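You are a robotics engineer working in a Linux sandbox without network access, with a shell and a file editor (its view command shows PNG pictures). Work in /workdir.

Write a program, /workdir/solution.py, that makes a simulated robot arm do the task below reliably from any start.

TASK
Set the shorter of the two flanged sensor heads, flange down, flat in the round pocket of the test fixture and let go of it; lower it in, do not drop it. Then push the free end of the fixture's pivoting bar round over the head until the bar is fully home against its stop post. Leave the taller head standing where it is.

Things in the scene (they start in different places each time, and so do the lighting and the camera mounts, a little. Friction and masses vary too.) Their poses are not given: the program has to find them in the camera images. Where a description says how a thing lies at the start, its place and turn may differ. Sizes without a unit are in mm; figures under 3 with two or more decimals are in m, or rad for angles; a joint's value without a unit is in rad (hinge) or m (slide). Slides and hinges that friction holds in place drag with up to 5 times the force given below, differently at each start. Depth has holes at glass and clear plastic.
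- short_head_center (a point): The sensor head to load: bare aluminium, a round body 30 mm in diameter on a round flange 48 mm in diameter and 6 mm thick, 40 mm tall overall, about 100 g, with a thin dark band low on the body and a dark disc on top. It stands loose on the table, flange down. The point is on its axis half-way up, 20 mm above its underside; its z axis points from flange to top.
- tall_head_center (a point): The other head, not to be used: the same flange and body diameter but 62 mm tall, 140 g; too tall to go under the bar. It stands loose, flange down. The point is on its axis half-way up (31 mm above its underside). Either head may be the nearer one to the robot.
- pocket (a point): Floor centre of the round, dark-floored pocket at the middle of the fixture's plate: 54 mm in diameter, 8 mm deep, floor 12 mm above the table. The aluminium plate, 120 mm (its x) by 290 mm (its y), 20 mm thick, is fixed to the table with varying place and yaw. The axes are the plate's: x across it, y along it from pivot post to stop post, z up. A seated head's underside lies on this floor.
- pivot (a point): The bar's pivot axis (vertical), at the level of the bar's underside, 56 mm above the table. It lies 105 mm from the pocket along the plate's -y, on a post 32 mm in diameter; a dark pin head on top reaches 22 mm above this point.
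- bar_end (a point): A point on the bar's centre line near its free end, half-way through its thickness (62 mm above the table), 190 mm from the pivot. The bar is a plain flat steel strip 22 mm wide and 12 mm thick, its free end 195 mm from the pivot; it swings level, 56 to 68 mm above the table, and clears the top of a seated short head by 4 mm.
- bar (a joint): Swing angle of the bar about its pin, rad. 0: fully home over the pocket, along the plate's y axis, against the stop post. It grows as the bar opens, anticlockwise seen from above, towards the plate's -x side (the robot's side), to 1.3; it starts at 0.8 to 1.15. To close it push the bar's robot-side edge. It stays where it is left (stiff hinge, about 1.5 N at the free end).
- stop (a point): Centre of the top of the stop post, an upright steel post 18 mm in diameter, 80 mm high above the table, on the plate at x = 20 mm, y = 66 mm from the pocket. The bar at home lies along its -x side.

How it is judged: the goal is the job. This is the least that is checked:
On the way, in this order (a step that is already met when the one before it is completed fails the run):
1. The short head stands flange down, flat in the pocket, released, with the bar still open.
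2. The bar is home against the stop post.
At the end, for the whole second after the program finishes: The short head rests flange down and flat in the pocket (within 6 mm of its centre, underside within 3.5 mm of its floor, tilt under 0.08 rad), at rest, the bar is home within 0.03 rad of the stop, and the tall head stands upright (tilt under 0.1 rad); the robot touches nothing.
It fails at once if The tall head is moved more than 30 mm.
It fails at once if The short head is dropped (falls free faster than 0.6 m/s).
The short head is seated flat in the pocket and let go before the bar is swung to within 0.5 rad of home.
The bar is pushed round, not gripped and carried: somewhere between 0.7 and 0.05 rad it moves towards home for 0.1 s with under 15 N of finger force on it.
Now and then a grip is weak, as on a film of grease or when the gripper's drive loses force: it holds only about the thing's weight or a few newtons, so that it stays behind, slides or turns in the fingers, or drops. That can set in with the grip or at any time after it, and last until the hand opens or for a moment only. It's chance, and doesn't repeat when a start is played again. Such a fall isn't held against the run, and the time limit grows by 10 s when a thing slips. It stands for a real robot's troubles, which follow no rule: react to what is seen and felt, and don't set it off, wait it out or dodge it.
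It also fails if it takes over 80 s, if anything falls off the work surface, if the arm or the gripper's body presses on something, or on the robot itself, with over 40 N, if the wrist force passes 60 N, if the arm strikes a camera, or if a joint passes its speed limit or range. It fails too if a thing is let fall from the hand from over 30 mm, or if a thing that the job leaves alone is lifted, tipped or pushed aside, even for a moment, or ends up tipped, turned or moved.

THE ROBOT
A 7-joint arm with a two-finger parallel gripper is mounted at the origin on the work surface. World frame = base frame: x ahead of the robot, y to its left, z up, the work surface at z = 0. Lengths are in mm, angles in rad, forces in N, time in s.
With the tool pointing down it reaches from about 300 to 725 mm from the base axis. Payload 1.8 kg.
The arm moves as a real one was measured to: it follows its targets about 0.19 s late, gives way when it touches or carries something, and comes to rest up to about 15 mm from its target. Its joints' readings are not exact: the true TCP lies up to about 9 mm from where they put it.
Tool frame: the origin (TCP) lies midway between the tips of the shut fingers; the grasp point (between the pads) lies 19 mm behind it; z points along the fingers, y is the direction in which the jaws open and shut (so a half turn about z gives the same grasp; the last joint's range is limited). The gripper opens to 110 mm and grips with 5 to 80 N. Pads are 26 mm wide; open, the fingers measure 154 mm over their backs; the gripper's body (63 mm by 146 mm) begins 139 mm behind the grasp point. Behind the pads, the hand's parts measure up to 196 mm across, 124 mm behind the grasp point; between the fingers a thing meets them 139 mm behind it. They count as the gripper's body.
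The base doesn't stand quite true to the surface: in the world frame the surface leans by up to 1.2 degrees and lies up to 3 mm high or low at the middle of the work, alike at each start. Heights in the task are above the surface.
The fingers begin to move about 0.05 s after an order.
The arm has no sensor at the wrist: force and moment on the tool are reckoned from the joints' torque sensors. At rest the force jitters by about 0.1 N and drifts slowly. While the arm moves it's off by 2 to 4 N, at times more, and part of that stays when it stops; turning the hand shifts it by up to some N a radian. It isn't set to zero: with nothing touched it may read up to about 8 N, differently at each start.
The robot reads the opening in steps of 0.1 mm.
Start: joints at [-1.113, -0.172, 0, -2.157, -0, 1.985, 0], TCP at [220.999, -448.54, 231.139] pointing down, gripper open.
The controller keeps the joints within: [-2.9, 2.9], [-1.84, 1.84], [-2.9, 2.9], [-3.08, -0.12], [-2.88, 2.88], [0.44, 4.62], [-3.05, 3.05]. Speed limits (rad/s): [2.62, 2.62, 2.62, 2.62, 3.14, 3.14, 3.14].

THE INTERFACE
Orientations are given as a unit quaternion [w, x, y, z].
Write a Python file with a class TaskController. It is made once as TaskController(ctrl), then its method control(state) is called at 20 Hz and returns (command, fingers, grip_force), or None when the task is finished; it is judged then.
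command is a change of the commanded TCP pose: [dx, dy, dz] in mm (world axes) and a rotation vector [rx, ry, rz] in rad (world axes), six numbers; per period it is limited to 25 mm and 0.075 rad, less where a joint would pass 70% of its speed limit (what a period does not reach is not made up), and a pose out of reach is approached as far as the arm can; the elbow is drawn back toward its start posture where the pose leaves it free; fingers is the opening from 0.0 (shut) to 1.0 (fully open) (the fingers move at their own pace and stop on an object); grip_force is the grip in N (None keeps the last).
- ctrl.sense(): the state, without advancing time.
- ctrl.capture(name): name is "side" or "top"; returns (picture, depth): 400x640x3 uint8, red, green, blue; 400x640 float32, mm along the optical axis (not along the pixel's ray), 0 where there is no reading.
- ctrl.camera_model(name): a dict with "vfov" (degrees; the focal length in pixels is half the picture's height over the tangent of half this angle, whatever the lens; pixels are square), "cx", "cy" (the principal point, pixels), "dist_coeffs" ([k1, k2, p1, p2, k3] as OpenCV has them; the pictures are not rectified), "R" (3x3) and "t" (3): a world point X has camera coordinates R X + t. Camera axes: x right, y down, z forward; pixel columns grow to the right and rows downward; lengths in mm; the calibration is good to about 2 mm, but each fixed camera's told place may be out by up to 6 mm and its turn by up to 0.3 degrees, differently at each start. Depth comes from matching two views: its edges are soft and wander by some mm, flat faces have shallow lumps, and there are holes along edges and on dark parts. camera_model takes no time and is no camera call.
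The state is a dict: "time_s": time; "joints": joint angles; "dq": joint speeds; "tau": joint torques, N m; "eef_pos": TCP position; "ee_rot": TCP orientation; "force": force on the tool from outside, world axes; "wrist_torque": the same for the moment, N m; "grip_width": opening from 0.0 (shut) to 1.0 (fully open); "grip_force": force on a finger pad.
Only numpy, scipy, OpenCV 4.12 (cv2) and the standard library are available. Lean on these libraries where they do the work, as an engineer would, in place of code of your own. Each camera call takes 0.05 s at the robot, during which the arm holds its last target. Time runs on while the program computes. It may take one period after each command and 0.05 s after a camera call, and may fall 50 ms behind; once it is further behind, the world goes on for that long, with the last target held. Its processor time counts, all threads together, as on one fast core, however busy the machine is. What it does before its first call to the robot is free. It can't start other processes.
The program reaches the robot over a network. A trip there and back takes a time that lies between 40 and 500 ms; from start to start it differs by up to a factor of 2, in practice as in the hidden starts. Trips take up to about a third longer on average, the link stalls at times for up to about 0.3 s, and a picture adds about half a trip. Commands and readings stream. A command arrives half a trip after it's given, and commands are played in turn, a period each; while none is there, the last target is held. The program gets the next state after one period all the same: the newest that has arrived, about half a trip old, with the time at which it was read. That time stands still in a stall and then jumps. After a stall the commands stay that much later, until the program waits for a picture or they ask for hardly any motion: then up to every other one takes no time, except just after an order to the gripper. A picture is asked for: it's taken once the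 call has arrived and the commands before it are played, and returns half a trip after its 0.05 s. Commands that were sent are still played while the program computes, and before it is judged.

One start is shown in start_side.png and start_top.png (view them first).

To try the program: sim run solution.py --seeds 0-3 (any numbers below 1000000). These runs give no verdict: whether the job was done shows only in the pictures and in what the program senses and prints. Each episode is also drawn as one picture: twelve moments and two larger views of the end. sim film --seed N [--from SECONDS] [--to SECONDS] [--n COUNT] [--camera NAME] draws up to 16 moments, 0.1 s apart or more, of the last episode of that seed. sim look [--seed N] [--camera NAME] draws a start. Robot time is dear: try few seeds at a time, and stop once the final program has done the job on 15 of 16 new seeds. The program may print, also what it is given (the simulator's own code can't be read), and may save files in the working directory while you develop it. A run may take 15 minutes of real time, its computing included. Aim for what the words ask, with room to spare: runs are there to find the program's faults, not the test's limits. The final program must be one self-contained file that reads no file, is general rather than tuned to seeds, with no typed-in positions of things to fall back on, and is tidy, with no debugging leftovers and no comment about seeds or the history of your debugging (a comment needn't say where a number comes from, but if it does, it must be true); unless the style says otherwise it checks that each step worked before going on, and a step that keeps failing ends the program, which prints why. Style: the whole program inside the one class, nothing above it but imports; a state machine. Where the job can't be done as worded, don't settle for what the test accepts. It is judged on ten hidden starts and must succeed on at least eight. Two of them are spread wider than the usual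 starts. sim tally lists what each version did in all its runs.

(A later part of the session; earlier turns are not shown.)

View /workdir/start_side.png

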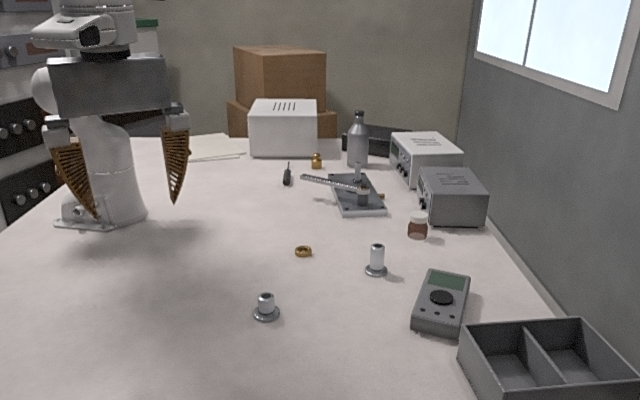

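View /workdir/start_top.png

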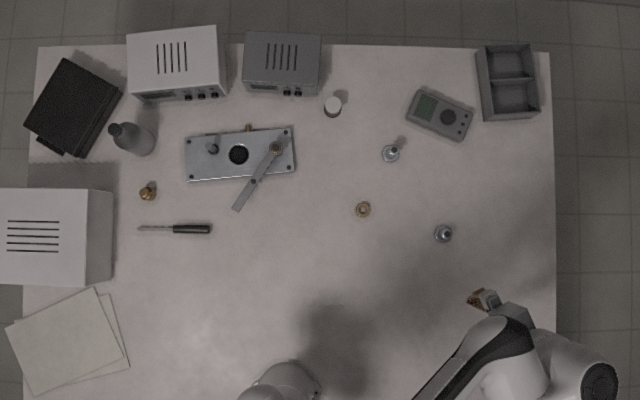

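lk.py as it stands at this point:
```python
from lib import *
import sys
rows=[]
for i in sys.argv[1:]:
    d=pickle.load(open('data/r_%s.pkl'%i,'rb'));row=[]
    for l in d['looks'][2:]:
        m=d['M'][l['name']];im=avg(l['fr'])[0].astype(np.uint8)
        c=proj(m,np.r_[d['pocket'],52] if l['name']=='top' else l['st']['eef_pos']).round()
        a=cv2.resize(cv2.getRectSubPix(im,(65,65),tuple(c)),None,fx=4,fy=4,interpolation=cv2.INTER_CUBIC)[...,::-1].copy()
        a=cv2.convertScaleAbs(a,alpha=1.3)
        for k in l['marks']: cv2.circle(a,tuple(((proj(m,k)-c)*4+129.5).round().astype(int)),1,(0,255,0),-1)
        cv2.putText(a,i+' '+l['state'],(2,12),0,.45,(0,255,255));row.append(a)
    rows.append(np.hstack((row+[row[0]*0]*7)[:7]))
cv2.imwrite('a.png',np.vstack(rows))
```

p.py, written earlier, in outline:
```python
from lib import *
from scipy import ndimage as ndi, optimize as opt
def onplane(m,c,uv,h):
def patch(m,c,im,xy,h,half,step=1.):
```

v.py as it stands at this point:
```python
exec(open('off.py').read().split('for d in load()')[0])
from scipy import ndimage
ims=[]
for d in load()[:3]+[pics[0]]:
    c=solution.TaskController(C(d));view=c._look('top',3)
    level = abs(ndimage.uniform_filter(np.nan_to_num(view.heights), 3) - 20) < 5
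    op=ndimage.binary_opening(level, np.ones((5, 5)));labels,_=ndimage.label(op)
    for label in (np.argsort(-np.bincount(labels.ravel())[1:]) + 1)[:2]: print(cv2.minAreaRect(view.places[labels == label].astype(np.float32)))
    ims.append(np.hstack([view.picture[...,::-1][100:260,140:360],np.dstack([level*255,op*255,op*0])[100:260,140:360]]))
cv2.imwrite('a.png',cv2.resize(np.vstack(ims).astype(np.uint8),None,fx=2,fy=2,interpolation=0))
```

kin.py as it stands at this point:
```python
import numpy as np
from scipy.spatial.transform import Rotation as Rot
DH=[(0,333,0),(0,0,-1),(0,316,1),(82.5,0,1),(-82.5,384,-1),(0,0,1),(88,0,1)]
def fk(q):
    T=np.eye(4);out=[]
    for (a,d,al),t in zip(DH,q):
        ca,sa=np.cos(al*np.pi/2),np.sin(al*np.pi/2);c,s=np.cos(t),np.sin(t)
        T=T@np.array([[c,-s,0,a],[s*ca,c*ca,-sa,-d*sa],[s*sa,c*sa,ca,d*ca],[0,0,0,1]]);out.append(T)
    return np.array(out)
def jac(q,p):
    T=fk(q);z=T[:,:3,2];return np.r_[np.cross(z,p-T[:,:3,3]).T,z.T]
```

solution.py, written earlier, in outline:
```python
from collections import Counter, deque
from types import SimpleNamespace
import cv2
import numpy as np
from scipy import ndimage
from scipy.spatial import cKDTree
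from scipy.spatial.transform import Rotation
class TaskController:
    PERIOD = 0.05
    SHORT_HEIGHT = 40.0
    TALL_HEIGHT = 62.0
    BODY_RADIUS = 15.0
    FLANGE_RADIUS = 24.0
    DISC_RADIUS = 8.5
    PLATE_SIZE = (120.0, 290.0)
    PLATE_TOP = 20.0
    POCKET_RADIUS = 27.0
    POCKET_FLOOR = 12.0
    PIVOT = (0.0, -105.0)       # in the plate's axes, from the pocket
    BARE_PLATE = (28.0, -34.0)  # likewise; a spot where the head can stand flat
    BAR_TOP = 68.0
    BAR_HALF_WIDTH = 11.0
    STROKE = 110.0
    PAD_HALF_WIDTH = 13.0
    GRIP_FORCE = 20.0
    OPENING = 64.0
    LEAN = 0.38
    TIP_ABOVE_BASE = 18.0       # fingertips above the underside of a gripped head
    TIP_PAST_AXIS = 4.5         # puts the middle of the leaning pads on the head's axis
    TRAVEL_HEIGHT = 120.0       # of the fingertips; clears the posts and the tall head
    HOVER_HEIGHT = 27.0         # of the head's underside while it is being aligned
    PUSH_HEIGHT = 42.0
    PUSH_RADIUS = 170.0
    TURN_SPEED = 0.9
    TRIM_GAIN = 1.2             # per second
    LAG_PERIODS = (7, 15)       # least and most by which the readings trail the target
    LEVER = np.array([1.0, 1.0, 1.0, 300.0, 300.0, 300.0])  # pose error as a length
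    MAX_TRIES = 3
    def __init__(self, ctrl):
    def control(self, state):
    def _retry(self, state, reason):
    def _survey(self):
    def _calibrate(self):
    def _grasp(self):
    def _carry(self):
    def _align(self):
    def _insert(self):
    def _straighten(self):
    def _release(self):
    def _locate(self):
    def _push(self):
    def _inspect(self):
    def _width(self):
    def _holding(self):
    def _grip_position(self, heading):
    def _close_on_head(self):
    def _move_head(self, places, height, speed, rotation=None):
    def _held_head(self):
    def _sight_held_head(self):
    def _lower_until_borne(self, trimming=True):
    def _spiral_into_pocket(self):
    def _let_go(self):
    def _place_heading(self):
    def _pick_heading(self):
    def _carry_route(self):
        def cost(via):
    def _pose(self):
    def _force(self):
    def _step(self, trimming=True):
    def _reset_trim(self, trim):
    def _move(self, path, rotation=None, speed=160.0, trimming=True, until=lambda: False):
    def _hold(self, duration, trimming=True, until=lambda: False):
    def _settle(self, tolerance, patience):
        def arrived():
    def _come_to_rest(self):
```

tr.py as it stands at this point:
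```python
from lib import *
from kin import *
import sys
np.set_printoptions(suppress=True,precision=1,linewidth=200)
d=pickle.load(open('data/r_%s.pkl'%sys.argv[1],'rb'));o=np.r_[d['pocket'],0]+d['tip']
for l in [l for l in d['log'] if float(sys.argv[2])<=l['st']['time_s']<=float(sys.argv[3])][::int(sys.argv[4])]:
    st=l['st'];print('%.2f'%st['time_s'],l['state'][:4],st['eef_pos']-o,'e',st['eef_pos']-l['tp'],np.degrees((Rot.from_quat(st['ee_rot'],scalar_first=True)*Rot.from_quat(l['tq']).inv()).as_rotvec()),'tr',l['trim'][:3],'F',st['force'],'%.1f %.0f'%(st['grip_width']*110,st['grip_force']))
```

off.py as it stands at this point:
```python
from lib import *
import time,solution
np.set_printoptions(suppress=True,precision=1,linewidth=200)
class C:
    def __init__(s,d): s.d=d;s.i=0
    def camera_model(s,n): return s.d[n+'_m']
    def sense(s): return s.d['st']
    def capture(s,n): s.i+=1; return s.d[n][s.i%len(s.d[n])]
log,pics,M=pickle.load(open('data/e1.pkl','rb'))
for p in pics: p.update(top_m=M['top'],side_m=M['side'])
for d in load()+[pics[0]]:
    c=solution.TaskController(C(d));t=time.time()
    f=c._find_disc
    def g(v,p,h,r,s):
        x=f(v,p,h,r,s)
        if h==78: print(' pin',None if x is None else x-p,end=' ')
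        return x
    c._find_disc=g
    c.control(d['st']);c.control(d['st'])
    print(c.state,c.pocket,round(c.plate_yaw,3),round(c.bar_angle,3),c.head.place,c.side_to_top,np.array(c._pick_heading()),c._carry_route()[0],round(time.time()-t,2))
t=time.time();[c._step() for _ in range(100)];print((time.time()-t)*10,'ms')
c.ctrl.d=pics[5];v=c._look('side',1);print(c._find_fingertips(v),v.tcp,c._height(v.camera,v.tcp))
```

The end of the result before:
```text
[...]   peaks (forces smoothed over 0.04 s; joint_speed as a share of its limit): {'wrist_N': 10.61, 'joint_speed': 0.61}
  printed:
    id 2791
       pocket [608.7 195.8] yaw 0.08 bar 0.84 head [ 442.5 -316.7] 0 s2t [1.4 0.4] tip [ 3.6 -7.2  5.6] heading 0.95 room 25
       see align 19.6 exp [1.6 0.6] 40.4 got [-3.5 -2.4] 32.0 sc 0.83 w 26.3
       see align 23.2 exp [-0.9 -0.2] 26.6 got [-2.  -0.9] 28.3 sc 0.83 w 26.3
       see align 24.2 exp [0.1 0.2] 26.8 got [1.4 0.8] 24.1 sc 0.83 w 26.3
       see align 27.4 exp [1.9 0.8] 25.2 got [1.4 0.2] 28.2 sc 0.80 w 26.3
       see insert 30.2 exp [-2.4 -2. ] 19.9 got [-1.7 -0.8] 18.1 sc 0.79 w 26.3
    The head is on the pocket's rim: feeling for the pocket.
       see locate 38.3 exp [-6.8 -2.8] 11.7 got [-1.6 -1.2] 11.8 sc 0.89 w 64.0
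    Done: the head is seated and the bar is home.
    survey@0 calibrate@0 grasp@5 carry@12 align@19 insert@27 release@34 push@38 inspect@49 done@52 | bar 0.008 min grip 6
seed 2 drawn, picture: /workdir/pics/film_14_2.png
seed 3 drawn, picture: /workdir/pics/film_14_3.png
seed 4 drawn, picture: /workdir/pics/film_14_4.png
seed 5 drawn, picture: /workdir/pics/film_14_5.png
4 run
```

```bash
cd /workdir; python3 lk.py 0962 8823 6666 2791; cat > v.py <<'E'
from p import *
np.set_printoptions(suppress=True,linewidth=220,precision=1)
rows=[]
for i in '9402 9443 0962 8823 6666 2791'.split():
    d=pickle.load(open('data/r_%s.pkl'%i,'rb'));m=d['M']['top'];c=d['table'];row=[];print(i)
    A=np.array([[np.cos(d['yaw']),np.sin(d['yaw'])],[-np.sin(d['yaw']),np.cos(d['yaw'])]])
    for n,l in enumerate([l for l in d['looks'] if l['name']=='top']):
        im,z=avg(l['fr']);P=cloud(m,z);h=P[...,2]-P[...,:2]@c[:2]-c[2];L=(P[...,:2]-d['pocket'])@A.T;r=np.hypot(L[...,0],L[...,1])
        pl=(abs(L[...,0])<52)&(r>35)&(r<80)&(abs(h-20)<6)
        hs=cv2.GaussianBlur(np.nan_to_num(h),(0,0),2)
        if n==0: h0=hs; print('  floor',np.nanmedian(h[r<18]).round(1),'under disc',np.nanmedian(patch(m,c,h,d['pocket'],52,6)).round(1))
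        k=(abs(h0)<4)&(abs(hs)<4)&(r<300)
        print('  ',l['state'],'plate',np.median(h[pl]).round(1),'corr',np.corrcoef(h0[k],hs[k])[0,1].round(2),'sd',hs[k].std().round(1), 'top',np.nanmedian(patch(m,c,h,d['pocket'],54,6)).round(1)-40)
        a=patch(m,c,h,d['pocket'],52,50,.5);hv=cv2.applyColorMap(np.clip(np.nan_to_num(a)*2.5,0,255).astype(np.uint8),cv2.COLORMAP_TURBO);hv[np.isnan(a)]=0;row.append(hv[::-1,::-1])
    rows.append(np.hstack((row+[row[0]*0]*7)[:7]))
cv2.imwrite('b.png',np.vstack(rows))
E
python3 v.py 2>/dev/null; python3 tr.py 2791 11 37 8
```

View /workdir/a.png

View /workdir/b.png

```text
9402
  floor 11.3 under disc 11.1
   survey plate 20.2 corr 1.0 sd 1.0 top -28.8
   align plate 19.7 corr 0.78 sd 1.0 top 41.4
   align plate 20.2 corr 0.78 sd 1.1 top 27.099998
   insert plate 19.9 corr 0.76 sd 1.1 top 12.099998
   release plate 20.3 corr 0.79 sd 1.0 top 26.0
   recover plate 19.8 corr 0.84 sd 1.0 top 11.799999
   inspect plate 20.3 corr 0.81 sd 1.0 top 27.0
9443
  floor 12.1 under disc 11.6
   survey plate 20.0 corr 1.0 sd 1.1 top -28.3
   align plate 19.8 corr 0.74 sd 1.1 top 45.9
   align plate 20.0 corr 0.73 sd 1.1 top 31.099998
   insert plate 19.7 corr 0.73 sd 1.1 top 20.599998
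   release plate 19.9 corr 0.79 sd 1.1 top 11.5
   inspect plate 19.8 corr 0.82 sd 1.0 top 28.300003
0962
  floor 12.9 under disc 13.2
   survey plate 19.3 corr 1.0 sd 1.1 top -26.8
   align plate 19.8 corr 0.75 sd 1.1 top 45.800003
   align plate 19.2 corr 0.74 sd 1.1 top 27.099998
   align plate 19.6 corr 0.75 sd 1.1 top 26.400002
   insert plate 19.6 corr 0.73 sd 1.1 top 16.7
   straighten plate 19.7 corr 0.74 sd 1.1 top 107.0
   align plate 19.7 corr 0.76 sd 1.1 top 39.199997
   align plate 19.6 corr 0.76 sd 1.1 top 27.699997
   align plate 19.6 corr 0.75 sd 1.1 top 27.800003
   insert plate 19.6 corr 0.77 sd 1.1 top 15.099998
   locate plate 19.5 corr 0.79 sd 1.1 top 14.0
   inspect plate 19.5 corr 0.8 sd 1.0 top 30.800003
8823
  floor 12.9 under disc 13.1
   survey plate 20.1 corr 1.0 sd 1.1 top -26.9
   align plate 20.7 corr 0.79 sd 1.1 top 45.0
   align plate 20.5 corr 0.78 sd 1.1 top 29.300003
   insert plate 20.8 corr 0.76 sd 1.2 top 13.700001
   locate plate 19.9 corr 0.79 sd 1.1 top 12.799999
   inspect plate 20.3 corr 0.82 sd 1.1 top 29.300003
6666
  floor 11.5 under disc 11.3
   survey plate 19.7 corr 1.0 sd 1.1 top -28.7
   align plate 20.4 corr 0.77 sd 1.1 top 40.6
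   align plate 20.3 corr 0.76 sd 1.1 top 27.900002
   insert plate 20.0 corr 0.79 sd 1.2 top 12.799999
   locate plate 20.3 corr 0.81 sd 1.1 top 11.299999
   inspect plate 20.1 corr 0.83 sd 1.1 top 29.0
2791
  floor 12.5 under disc 12.5
   survey plate 19.9 corr 1.0 sd 1.1 top -27.4
   align plate 20.0 corr 0.78 sd 1.2 top 32.1
   align plate 20.5 corr 0.77 sd 1.2 top 28.400002
   align plate 19.9 corr 0.78 sd 1.2 top 25.0
   align plate 19.9 corr 0.78 sd 1.2 top 29.099998
   insert plate 19.8 corr 0.79 sd 1.2 top 18.0
   locate plate 19.7 corr 0.81 sd 1.1 top 11.0
   inspect plate 19.8 corr 0.82 sd 1.1 top 27.599998
11.03 gras [-168.6 -518.5   13.4] e [ 0.3 -2.4 -0.2] [-0.5  0.1  0.2] tr [-0.5  0.5 -2. ] F [ 2.1 -5.6  0.8] 64.0 0
11.42 gras [-168.7 -518.7   13.4] e [ 0.2 -2.5 -0.2] [-0.5  0.1  0.2] tr [-0.5  0.6 -1.9] F [ 2.5 -5.3  2.7] 27.4 20
11.82 carr [-168.6 -518.8   13.5] e [ 0.3 -2.5 -3.9] [-0.6  0.1  0.3] tr [-0.6  1.1 -1.9] F [ 2.1 -5.2  0.6] 27.3 20
12.22 carr [-167.8 -518.4   14.8] e [  0.9  -1.1 -43.1] [-0.5 -0.1  0. ] tr [-0.8  2.2 -1.9] F [ 2.4 -4.7 -1.7] 27.3 20
12.62 carr [-163.6 -520.1   53.6] e [  5.   -1.6 -51.3] [-0.6 -1.3 -0.5] tr [-2.9  3.3 -2.1] F [ 0.9 -6.9 -0.9] 27.3 20
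13.02 carr [-166.8 -521.1  102. ] e [  3.   -5.2 -13.5] [-0.6 -1.1 -0.6] tr [-4.4  4.7 -1.5] F [ 0.8 -6.4 -1.7] 27.3 20
13.42 carr [-167.9 -515.5  108.5] e [ 17.4 -34.7  -6.8] [-0.3 -0.5 -2.8] tr [-4.8  4.9 -1.3] F [ 0.7 -8.2 -2.3] 26.3 20
13.82 carr [-181.2 -472.7  106.2] e [ 35.  -62.1  -8.8] [ 0.7  0.7 -5. ] tr [-6.9  4.4  2.2] F [ 1.9 -6.4 -2. ] 26.3 20
14.22 carr [-215.1 -397.8  111.4] e [  2.6 -78.4  -3.3] [ 0.8  1.6 -6.3] tr [-9.2  3.8  4.3] F [ 2.3 -6.9 -0.4] 26.3 20
14.62 carr [-215.  -302.2  118.3] e [-62.6 -77.8   3.5] [-0.1  0.1 -6.5] tr [-10.2   1.7   4.1] F [ 0.5 -6.3 -0.9] 26.3 20
15.03 carr [-153.  -208.9  121.7] e [-63.  -75.2   6.7] [ 0.6 -1.9 -6.2] tr [-7.4  0.7  2.2] F [ 0.6 -6.7  0.1] 26.3 20
15.41 carr [ -95.7 -120.3  118.1] e [-55.8 -59.4   3. ] [ 1.8 -0.8 -5.8] tr [-5.1  0.1  1.2] F [ 0.7 -5.9 -1. ] 26.3 20
15.82 carr [-55.7 -65.8 114.8] e [-46.3 -49.2  -0.4] [ 1.7 -0.3 -5.6] tr [-2.6 -1.9  1.3] F [ 0.5 -6.4 -0.4] 26.3 20
16.23 carr [-20.9 -16.4 113.9] e [-18.6 -10.1  -0.6] [ 1.3 -0.3 -2.8] tr [-0.6 -4.8  1.3] F [ 1.5 -6.7 -1.4] 26.3 20
16.62 carr [ -4.3  -7.  111.4] e [-1.9 -0.8 13.2] [ 0.5 -0.3 -1.2] tr [ 0.6 -6.6  2.5] F [ 1.5 -5.2 -0.2] 26.3 20
17.02 carr [ -4.4 -13.9 102.8] e [-2.1 -7.7 30.6] [-0.9  0.3 -0.9] tr [ 1.1 -4.6  2.7] F [ 0.7 -6.6  0.4] 26.3 20
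17.41 carr [ -3.3 -14.3  80.3] e [-1.  -8.1 24.3] [-1.7  0.7 -0.3] tr [ 2.  -1.6  2.7] F [ 1.2 -6.5 -0.6] 26.3 20
17.82 carr [  0.8 -11.5  61.1] e [ 3.2 -5.3  5.9] [-1.5  0.4  0.1] tr [1.2 1.  2.7] F [ 0.5 -6.3 -1.3] 26.3 20
18.23 carr [ 1.7 -8.1 58.5] e [ 4.1 -1.8  3.3] [-0.9  0.1 -0.1] tr [-0.5  2.7  2. ] F [ 0.4 -7.9 -0.6] 26.3 20
18.62 carr [ 1.6 -5.9 55.9] e [4.  0.4 0.7] [-0.4 -0.  -0.2] tr [-2.4  2.8  1.1] F [ 0.8 -6.5 -0.1] 26.3 20
19.02 carr [ 0.8 -5.3 53.2] e [ 3.1  1.  -2.1] [-0.2  0.  -0.1] tr [-3.9  2.5  1.6] F [ 1.  -6.9  0.3] 26.3 20
19.93 alig [-0.9 -5.8 53.6] e [-1.9 -1.5  2.9] [-0.1  0.  -0. ] tr [-4.6  2.2  2.3] F [ 2.3 -6.9  0.5] 26.3 20
20.32 alig [-0.7 -4.7 53.4] e [-3.4 -1.5  4.8] [ 0.1 -0.  -0. ] tr [-4.8  2.1  2.3] F [ 1.6 -6.8  0.3] 26.3 20
20.73 alig [-0.8 -4.6 53.4] e [-3.4 -1.3  4.8] [ 0.1 -0.   0. ] tr [-4.3  2.   1.5] F [ 1.5 -7.4  0.4] 26.3 20
21.12 alig [-0.7 -4.8 52.9] e [-3.4 -1.5  4.3] [ 0.1 -0.   0. ] tr [-2.7  2.7 -0.6] F [ 1.7 -7.4  0.4] 26.3 20
21.52 alig [-0.8 -4.6 50.2] e [-3.4 -1.4  1.6] [0.1 0.  0. ] tr [-1.1  3.4 -1.9] F [ 2.9 -6.8  0.8] 26.3 20
21.93 alig [-0.8 -4.6 48.6] e [-3.4 -1.4  0. ] [0.1 0.1 0. ] tr [ 0.6  4.1 -2.2] F [ 2.4 -6.3  0.4] 26.3 20
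22.32 alig [-0.7 -4.6 48.2] e [-3.4 -1.3 -0.4] [0.1 0.1 0. ] tr [ 2.1  4.7 -2. ] F [ 2.4 -6.1  0.3] 26.3 20
22.72 alig [ 0.1 -4.2 48.2] e [-2.6 -0.9 -0.4] [0.1 0.  0. ] tr [ 3.5  5.2 -1.8] F [ 2.  -6.1 -0.1] 26.3 20
23.52 alig [ 2.1 -3.2 47.8] e [-1.7 -0.7  1. ] [ 0.1 -0.   0. ] tr [ 3.9  5.2 -1.6] F [ 1.1 -6.4 -0.6] 26.3 20
24.31 alig [ 3.9 -2.2 46.7] e [ 0.6  0.4 -1.1] [ 0.1 -0.1  0. ] tr [ 4.1  5.2 -1.4] F [ 0.3 -8.4 -0.9] 26.3 20
24.70 alig [ 4.3 -2.3 47. ] e [ 1.7  0.8 -2.5] [ 0.1 -0.1  0.1] tr [ 4.   5.1 -1.4] F [ 0.  -8.2 -1.1] 26.3 20
25.11 alig [ 4.5 -2.1 47.4] e [ 2.   1.  -2.1] [ 0.1 -0.1  0.1] tr [ 3.5  4.9 -1.3] F [ 0.9 -8.2 -1.7] 26.3 20
25.50 alig [ 4.4 -2.1 47.5] e [ 1.9  0.9 -2.1] [ 0.1 -0.1  0.1] tr [ 2.6  4.5 -0.3] F [ 0.7 -8.3 -1.9] 26.3 20
25.91 alig [ 4.4 -2.2 47.5] e [ 1.9  0.9 -2. ] [ 0.1 -0.1  0.1] tr [1.7 4.  0.7] F [ 0.6 -8.1 -1.7] 26.3 20
26.30 alig [ 4.4 -2.2 47.6] e [ 1.9  0.8 -1.9] [ 0.1 -0.1  0.1] tr [0.8 3.7 1.6] F [ 0.7 -8.1 -1.8] 26.3 20
26.71 alig [ 4.4 -2.2 47.7] e [ 1.9  0.8 -1.8] [ 0.1 -0.1  0.1] tr [-0.1  3.3  2.4] F [ 0.8 -7.9 -1.6] 26.3 20
27.48 inse [ 4.4 -2.2 47.8] e [ 1.9  0.8 -0.9] [ 0.1 -0.1  0.1] tr [-1.   2.9  3.3] F [ 0.8 -7.9 -1.7] 26.3 20
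27.88 inse [ 4.4 -2.2 47.8] e [1.9 0.9 2.7] [ 0.1 -0.1  0.1] tr [-1.9  2.5  3.9] F [ 0.6 -7.9 -1.9] 26.3 20
28.28 inse [ 4.3 -2.1 47.7] e [1.8 1.  6.3] [ 0.1 -0.1  0. ] tr [-2.7  2.1  3.9] F [ 0.8 -7.8 -2.1] 26.3 20
28.69 inse [ 3.8 -2.3 46.5] e [1.3 0.7 8.7] [ 0. -0.  0.] tr [-3.4  1.6  3.2] F [ 0.3 -6.7 -0.8] 26.3 20
29.09 inse [ 1.8 -3.6 42.3] e [-0.7 -0.5  8.1] [-0.2  0.3  0. ] tr [-3.5  1.6  2.2] F [ 1.  -6.6 -1. ] 26.3 20
29.49 inse [ 0.5 -4.5 39.5] e [-2.  -1.4  8. ] [-0.4  0.5  0. ] tr [-3.   2.   1.6] F [ 0.9 -6.3  1.1] 26.3 20
30.28 inse [ 0.7 -4.4 39.4] e [ 1.4 -0.3  7.9] [-0.4  0.5  0.1] tr [-3.   2.   1.6] F [ 0.3 -6.5  1.7] 26.3 20
30.68 inse [ 0.8 -4.6 39.2] e [-1.4  3.1  7.7] [-0.4  0.4  0.1] tr [-3.   2.   1.6] F [ 0.5 -5.8  3.8] 26.3 20
31.08 inse [ 2.6 -6.5 39.4] e [-5.2 -1.   7.9] [-0.4  0.2 -0. ] tr [-3.   2.   1.6] F [ 1.2 -4.7  0.2] 26.3 20
31.48 inse [ 2.7 -6.4 39.3] e [-5.  -8.2  7.7] [-0.3  0.2 -0.1] tr [-3.   2.   1.6] F [ 1.1 -5.3  0.6] 26.3 20
31.88 inse [ 2.2 -2.6 36.4] e [0. 0. 3.] [-0.3  0.3  0.2] tr [-3.   2.   1.6] F [ 3.  -8.2 -0.5] 26.3 20
32.27 inse [ 2.7 -3.2 36.2] e [ 0.5 -0.5  2.9] [-0.3  0.2  0.2] tr [-3.   2.   1.6] F [ 0.7 -6.7 -0.4] 26.3 20
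32.68 inse [ 2.6 -3.2 36.1] e [ 0.4 -0.6  5.9] [-0.3  0.3  0.2] tr [-3.   2.   1.6] F [ 0.7 -6.8 -0.3] 26.3 20
33.08 inse [ 2.2 -3.6 35.4] e [ 0.  -1.   8.8] [-0.3  0.3  0.2] tr [-3.   2.   1.6] F [ 2.1 -7.  -0.4] 26.3 20
33.48 inse [ 2.2 -3.6 32.8] e [-0.  -1.   9.8] [-0.3  0.3  0.3] tr [-3.   2.   1.6] F [ 1.8 -6.7  1.5] 26.3 20
33.88 inse [ 2.2 -3.7 32.7] e [-0.1 -1.  12.4] [-0.3  0.3  0.3] tr [-3.   2.   1.6] F [ 1.9 -6.7  2.2] 26.3 20
34.27 rele [ 2.1 -3.7 32.6] e [-0.1 -0.8  9.8] [-0.3  0.3  0.3] tr [-3.   2.   1.6] F [ 1.8 -6.3  3.1] 26.3 20
34.67 rele [ 2.1 -3.7 32.7] e [ 0.  -0.1  0. ] [-0.3  0.3  0.3] tr [-3.   2.   1.6] F [ 1.5 -6.1  2.4] 26.3 20
35.08 rele [ 2.3 -3.8 32.9] e [ 0.1 -0.1  0.2] [-0.3  0.3  0.2] tr [-3.   2.   1.6] F [ 1.7 -5.9  0.6] 26.3 20
35.48 rele [ 2.3 -3.8 32.9] e [ 0.1 -0.1 -7.5] [-0.3  0.3  0.2] tr [-3.   2.   1.6] F [ 1.8 -6.1 -0.3] 64.0 0
35.88 rele [ 5.3 -2.3 40.3] e [  3.2   1.4 -16.4] [ 0.  -0.3  0.2] tr [-3.6  1.8  1.5] F [-0.3 -6.1 -1.3] 64.0 0
36.28 rele [ 9.3 -0.2 55.5] e [  7.2   3.4 -19.9] [ 0.6 -1.2  0.1] tr [-6.3  0.5  1.7] F [ 1.9 -5.  -0.9] 64.0 0
36.67 rele [ 4.4 -4.8 75.6] e [  2.3  -1.1 -37.5] [ 0.1 -0.5 -0.1] tr [-8.5 -0.   1.6] F [ 1.4 -6.5 -1.4] 64.0 0
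```

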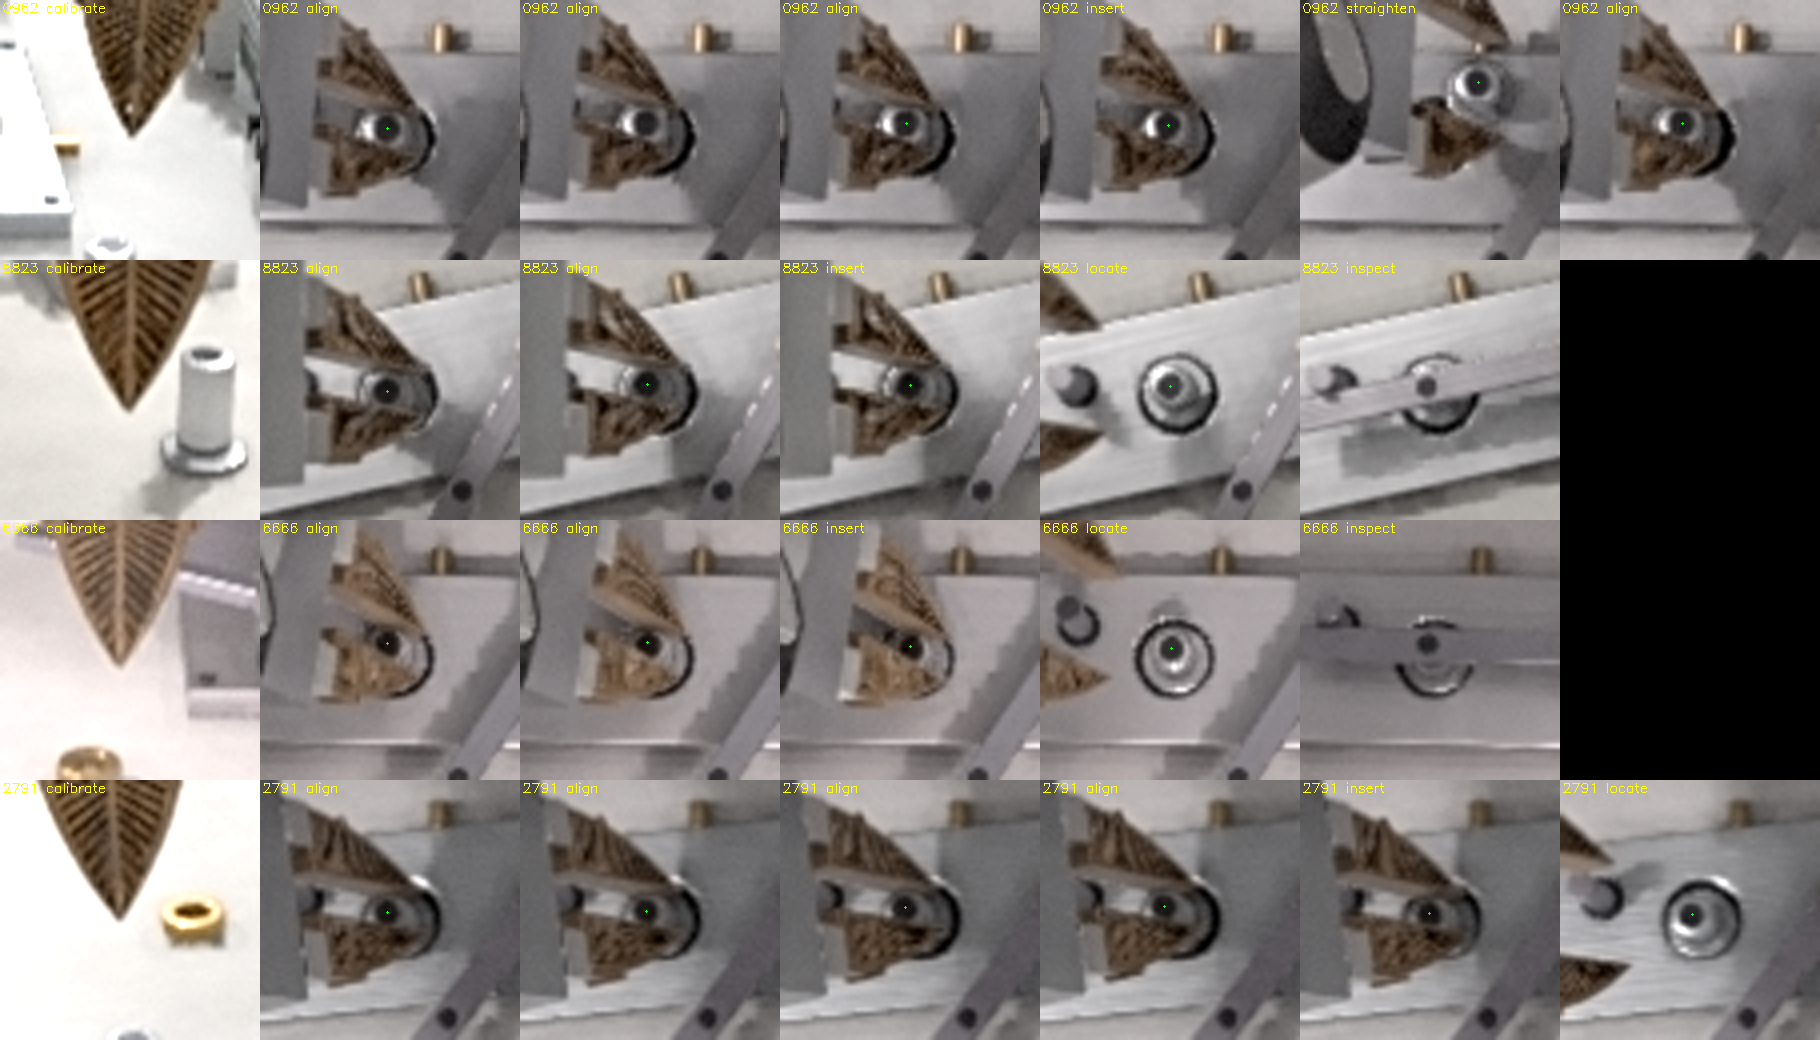

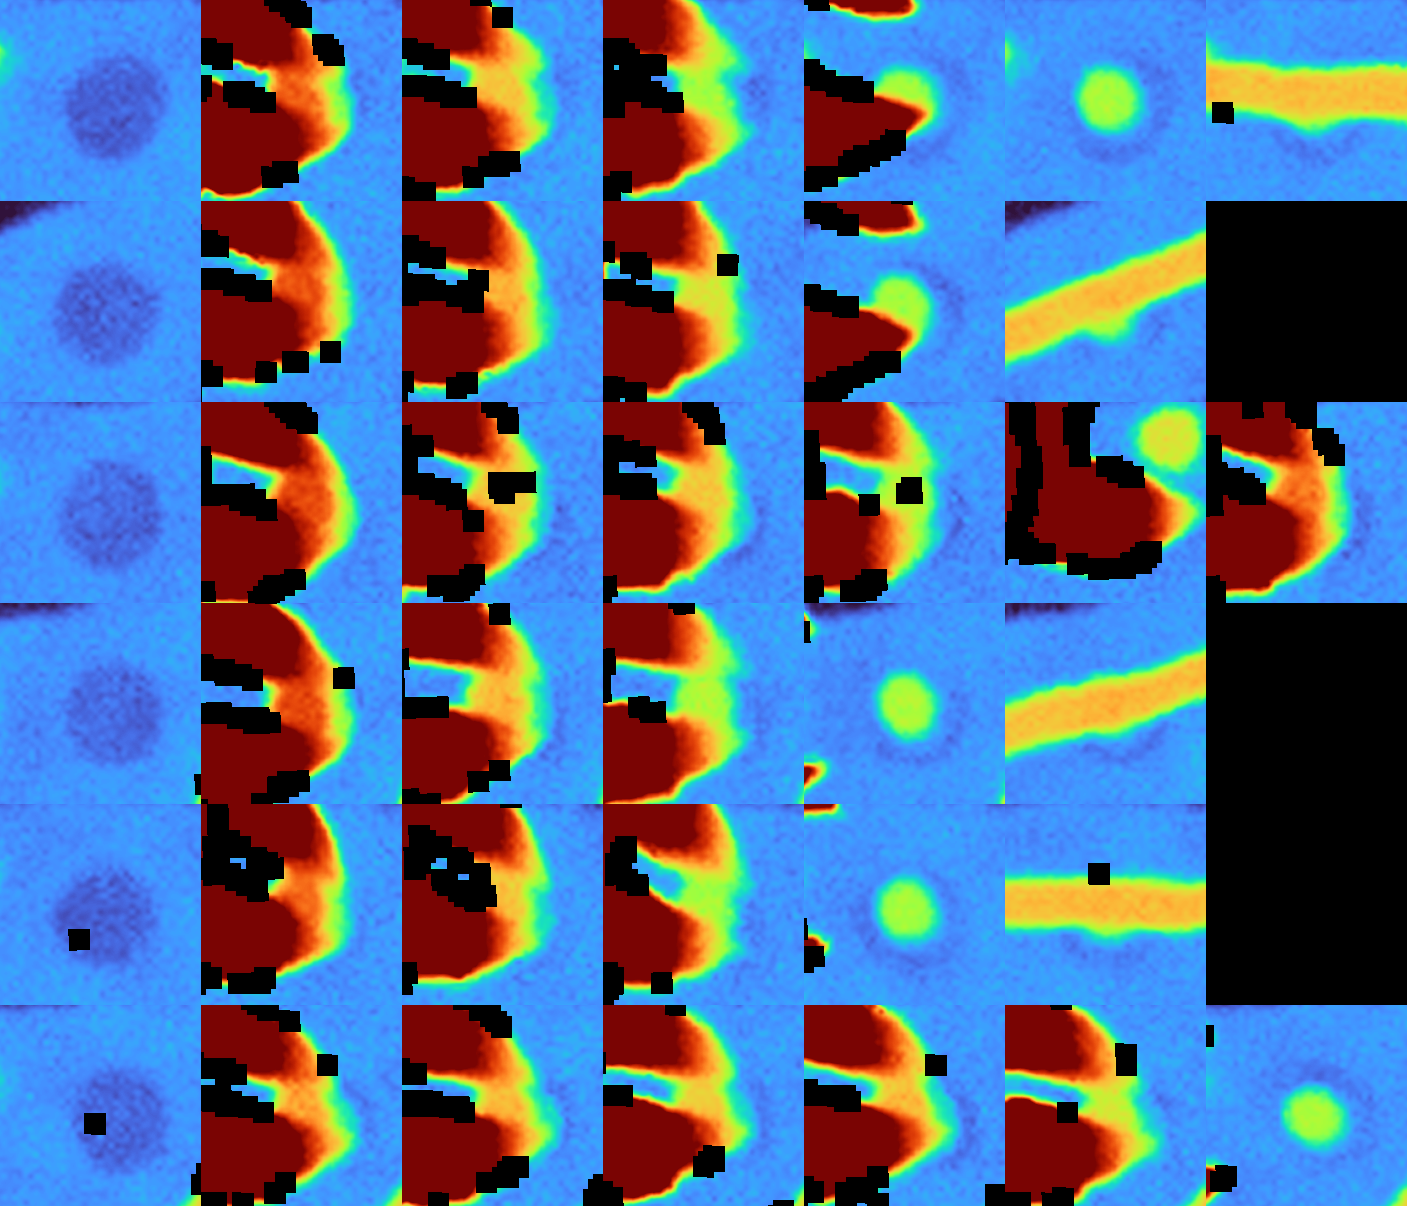

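```bash
cd /workdir; cat > v.py <<'E'
from p import *
from kin import *
import solution
from scipy.spatial import cKDTree
np.set_printoptions(suppress=True,linewidth=220,precision=1)
log,pics,M=pickle.load(open('data/e1.pkl','rb'));pts=[]
for d in pics:
  for n in ('side','top'):
    im,z=avg(d[n]);z[ndi.maximum_filter(np.nan_to_num(z),3)-ndi.minimum_filter(np.nan_to_num(z),3)>22]=np.nan;R=Rot.from_quat(d['st']['ee_rot'],scalar_first=True).as_matrix();W=cloud(M[n],z)
    T=(W-d['st']['eef_pos']-[0,10,0])@R;pts.append(T[(abs(T[...,0])<170)&(abs(T[...,1])<130)&(T[...,2]<0)&(T[...,2]>-380)&(W[...,2]>(205 if d is pics[6] else 125))])
T=np.vstack(pts);np.save('data/hand.npy',T[T[:,2]>-320]);img=np.full((800,1400,3),255,np.uint8)
for k in range(0,400,50): cv2.line(img,(0,780-2*k),(1400,780-2*k),(200,200,200));cv2.putText(img,str(k),(0,780-2*k),0,.5,0)
for a,o in((0,350),(1,1050)):
    for k in range(-150,151,50): cv2.line(img,(o+2*k,0),(o+2*k,800),(200,200,200));cv2.putText(img,str(k),(o+2*k,795),0,.5,0)
    img[(780+2*T[:,2]).astype(int),(o+2*T[:,a]).astype(int)]=0
cv2.imwrite('a.png',img)
class C:
    def __init__(s,d): s.d=d;s.i=0
    def camera_model(s,n): return s.d['M'][n]
    def sense(s): return s.l['st']
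    def capture(s,n): s.i+=1; return s.l['fr'][s.i%len(s.l['fr'])]
for i in '9402 9443 0962 8823 6666 2791'.split():
    d=pickle.load(open('data/r_%s.pkl'%i,'rb'));k=C(d);k.l=d['looks'][0];c=solution.TaskController(k);v=c._look('top',3);c._find_fixture(v)
    B=v.points[(v.heights>150)&(np.linalg.norm(v.places-c.pocket,axis=2)<420)&(v.places[...,0]>520)];top=B[B[:,2]>B[:,2].max()-8].mean(0)
    k.l=d['looks'][-1];v=c._look('top',3);dot=c._find_disc(v,c.pocket,68,7,8)
    print(i,'bottle',top-np.r_[c.pocket,0],'dot',c._to_plate(dot),round(c._find_bar(v),3))
E
python3 v.py 2>&1 | grep -v Warn; for s in $(seq 100 123); do sim look --seed $s --camera top; done | tail -2
```

View /workdir/a.png

```text
9402 bottle [-32.7 208.3 190.9] dot [ 0.4 -0.8] -0.012
9443 bottle [-13.8 347.4 191.4] dot [-0.2 -0.4] 0.004
0962 bottle [ 32.4 320.7 194.2] dot [-0.8 -1.6] 0.007
8823 bottle [ 81.6 258.9 186.7] dot [-1.3 -0.1] 0.023
6666 bottle [-10.  340.9 188.6] dot [-0.8  0.4] 0.02
2791 bottle [-22.2 230.7 183.1] dot [-0.1 -0.8] 0.008
picture: /workdir/pics/look_23.png
picture: /workdir/pics/look_24.png
```

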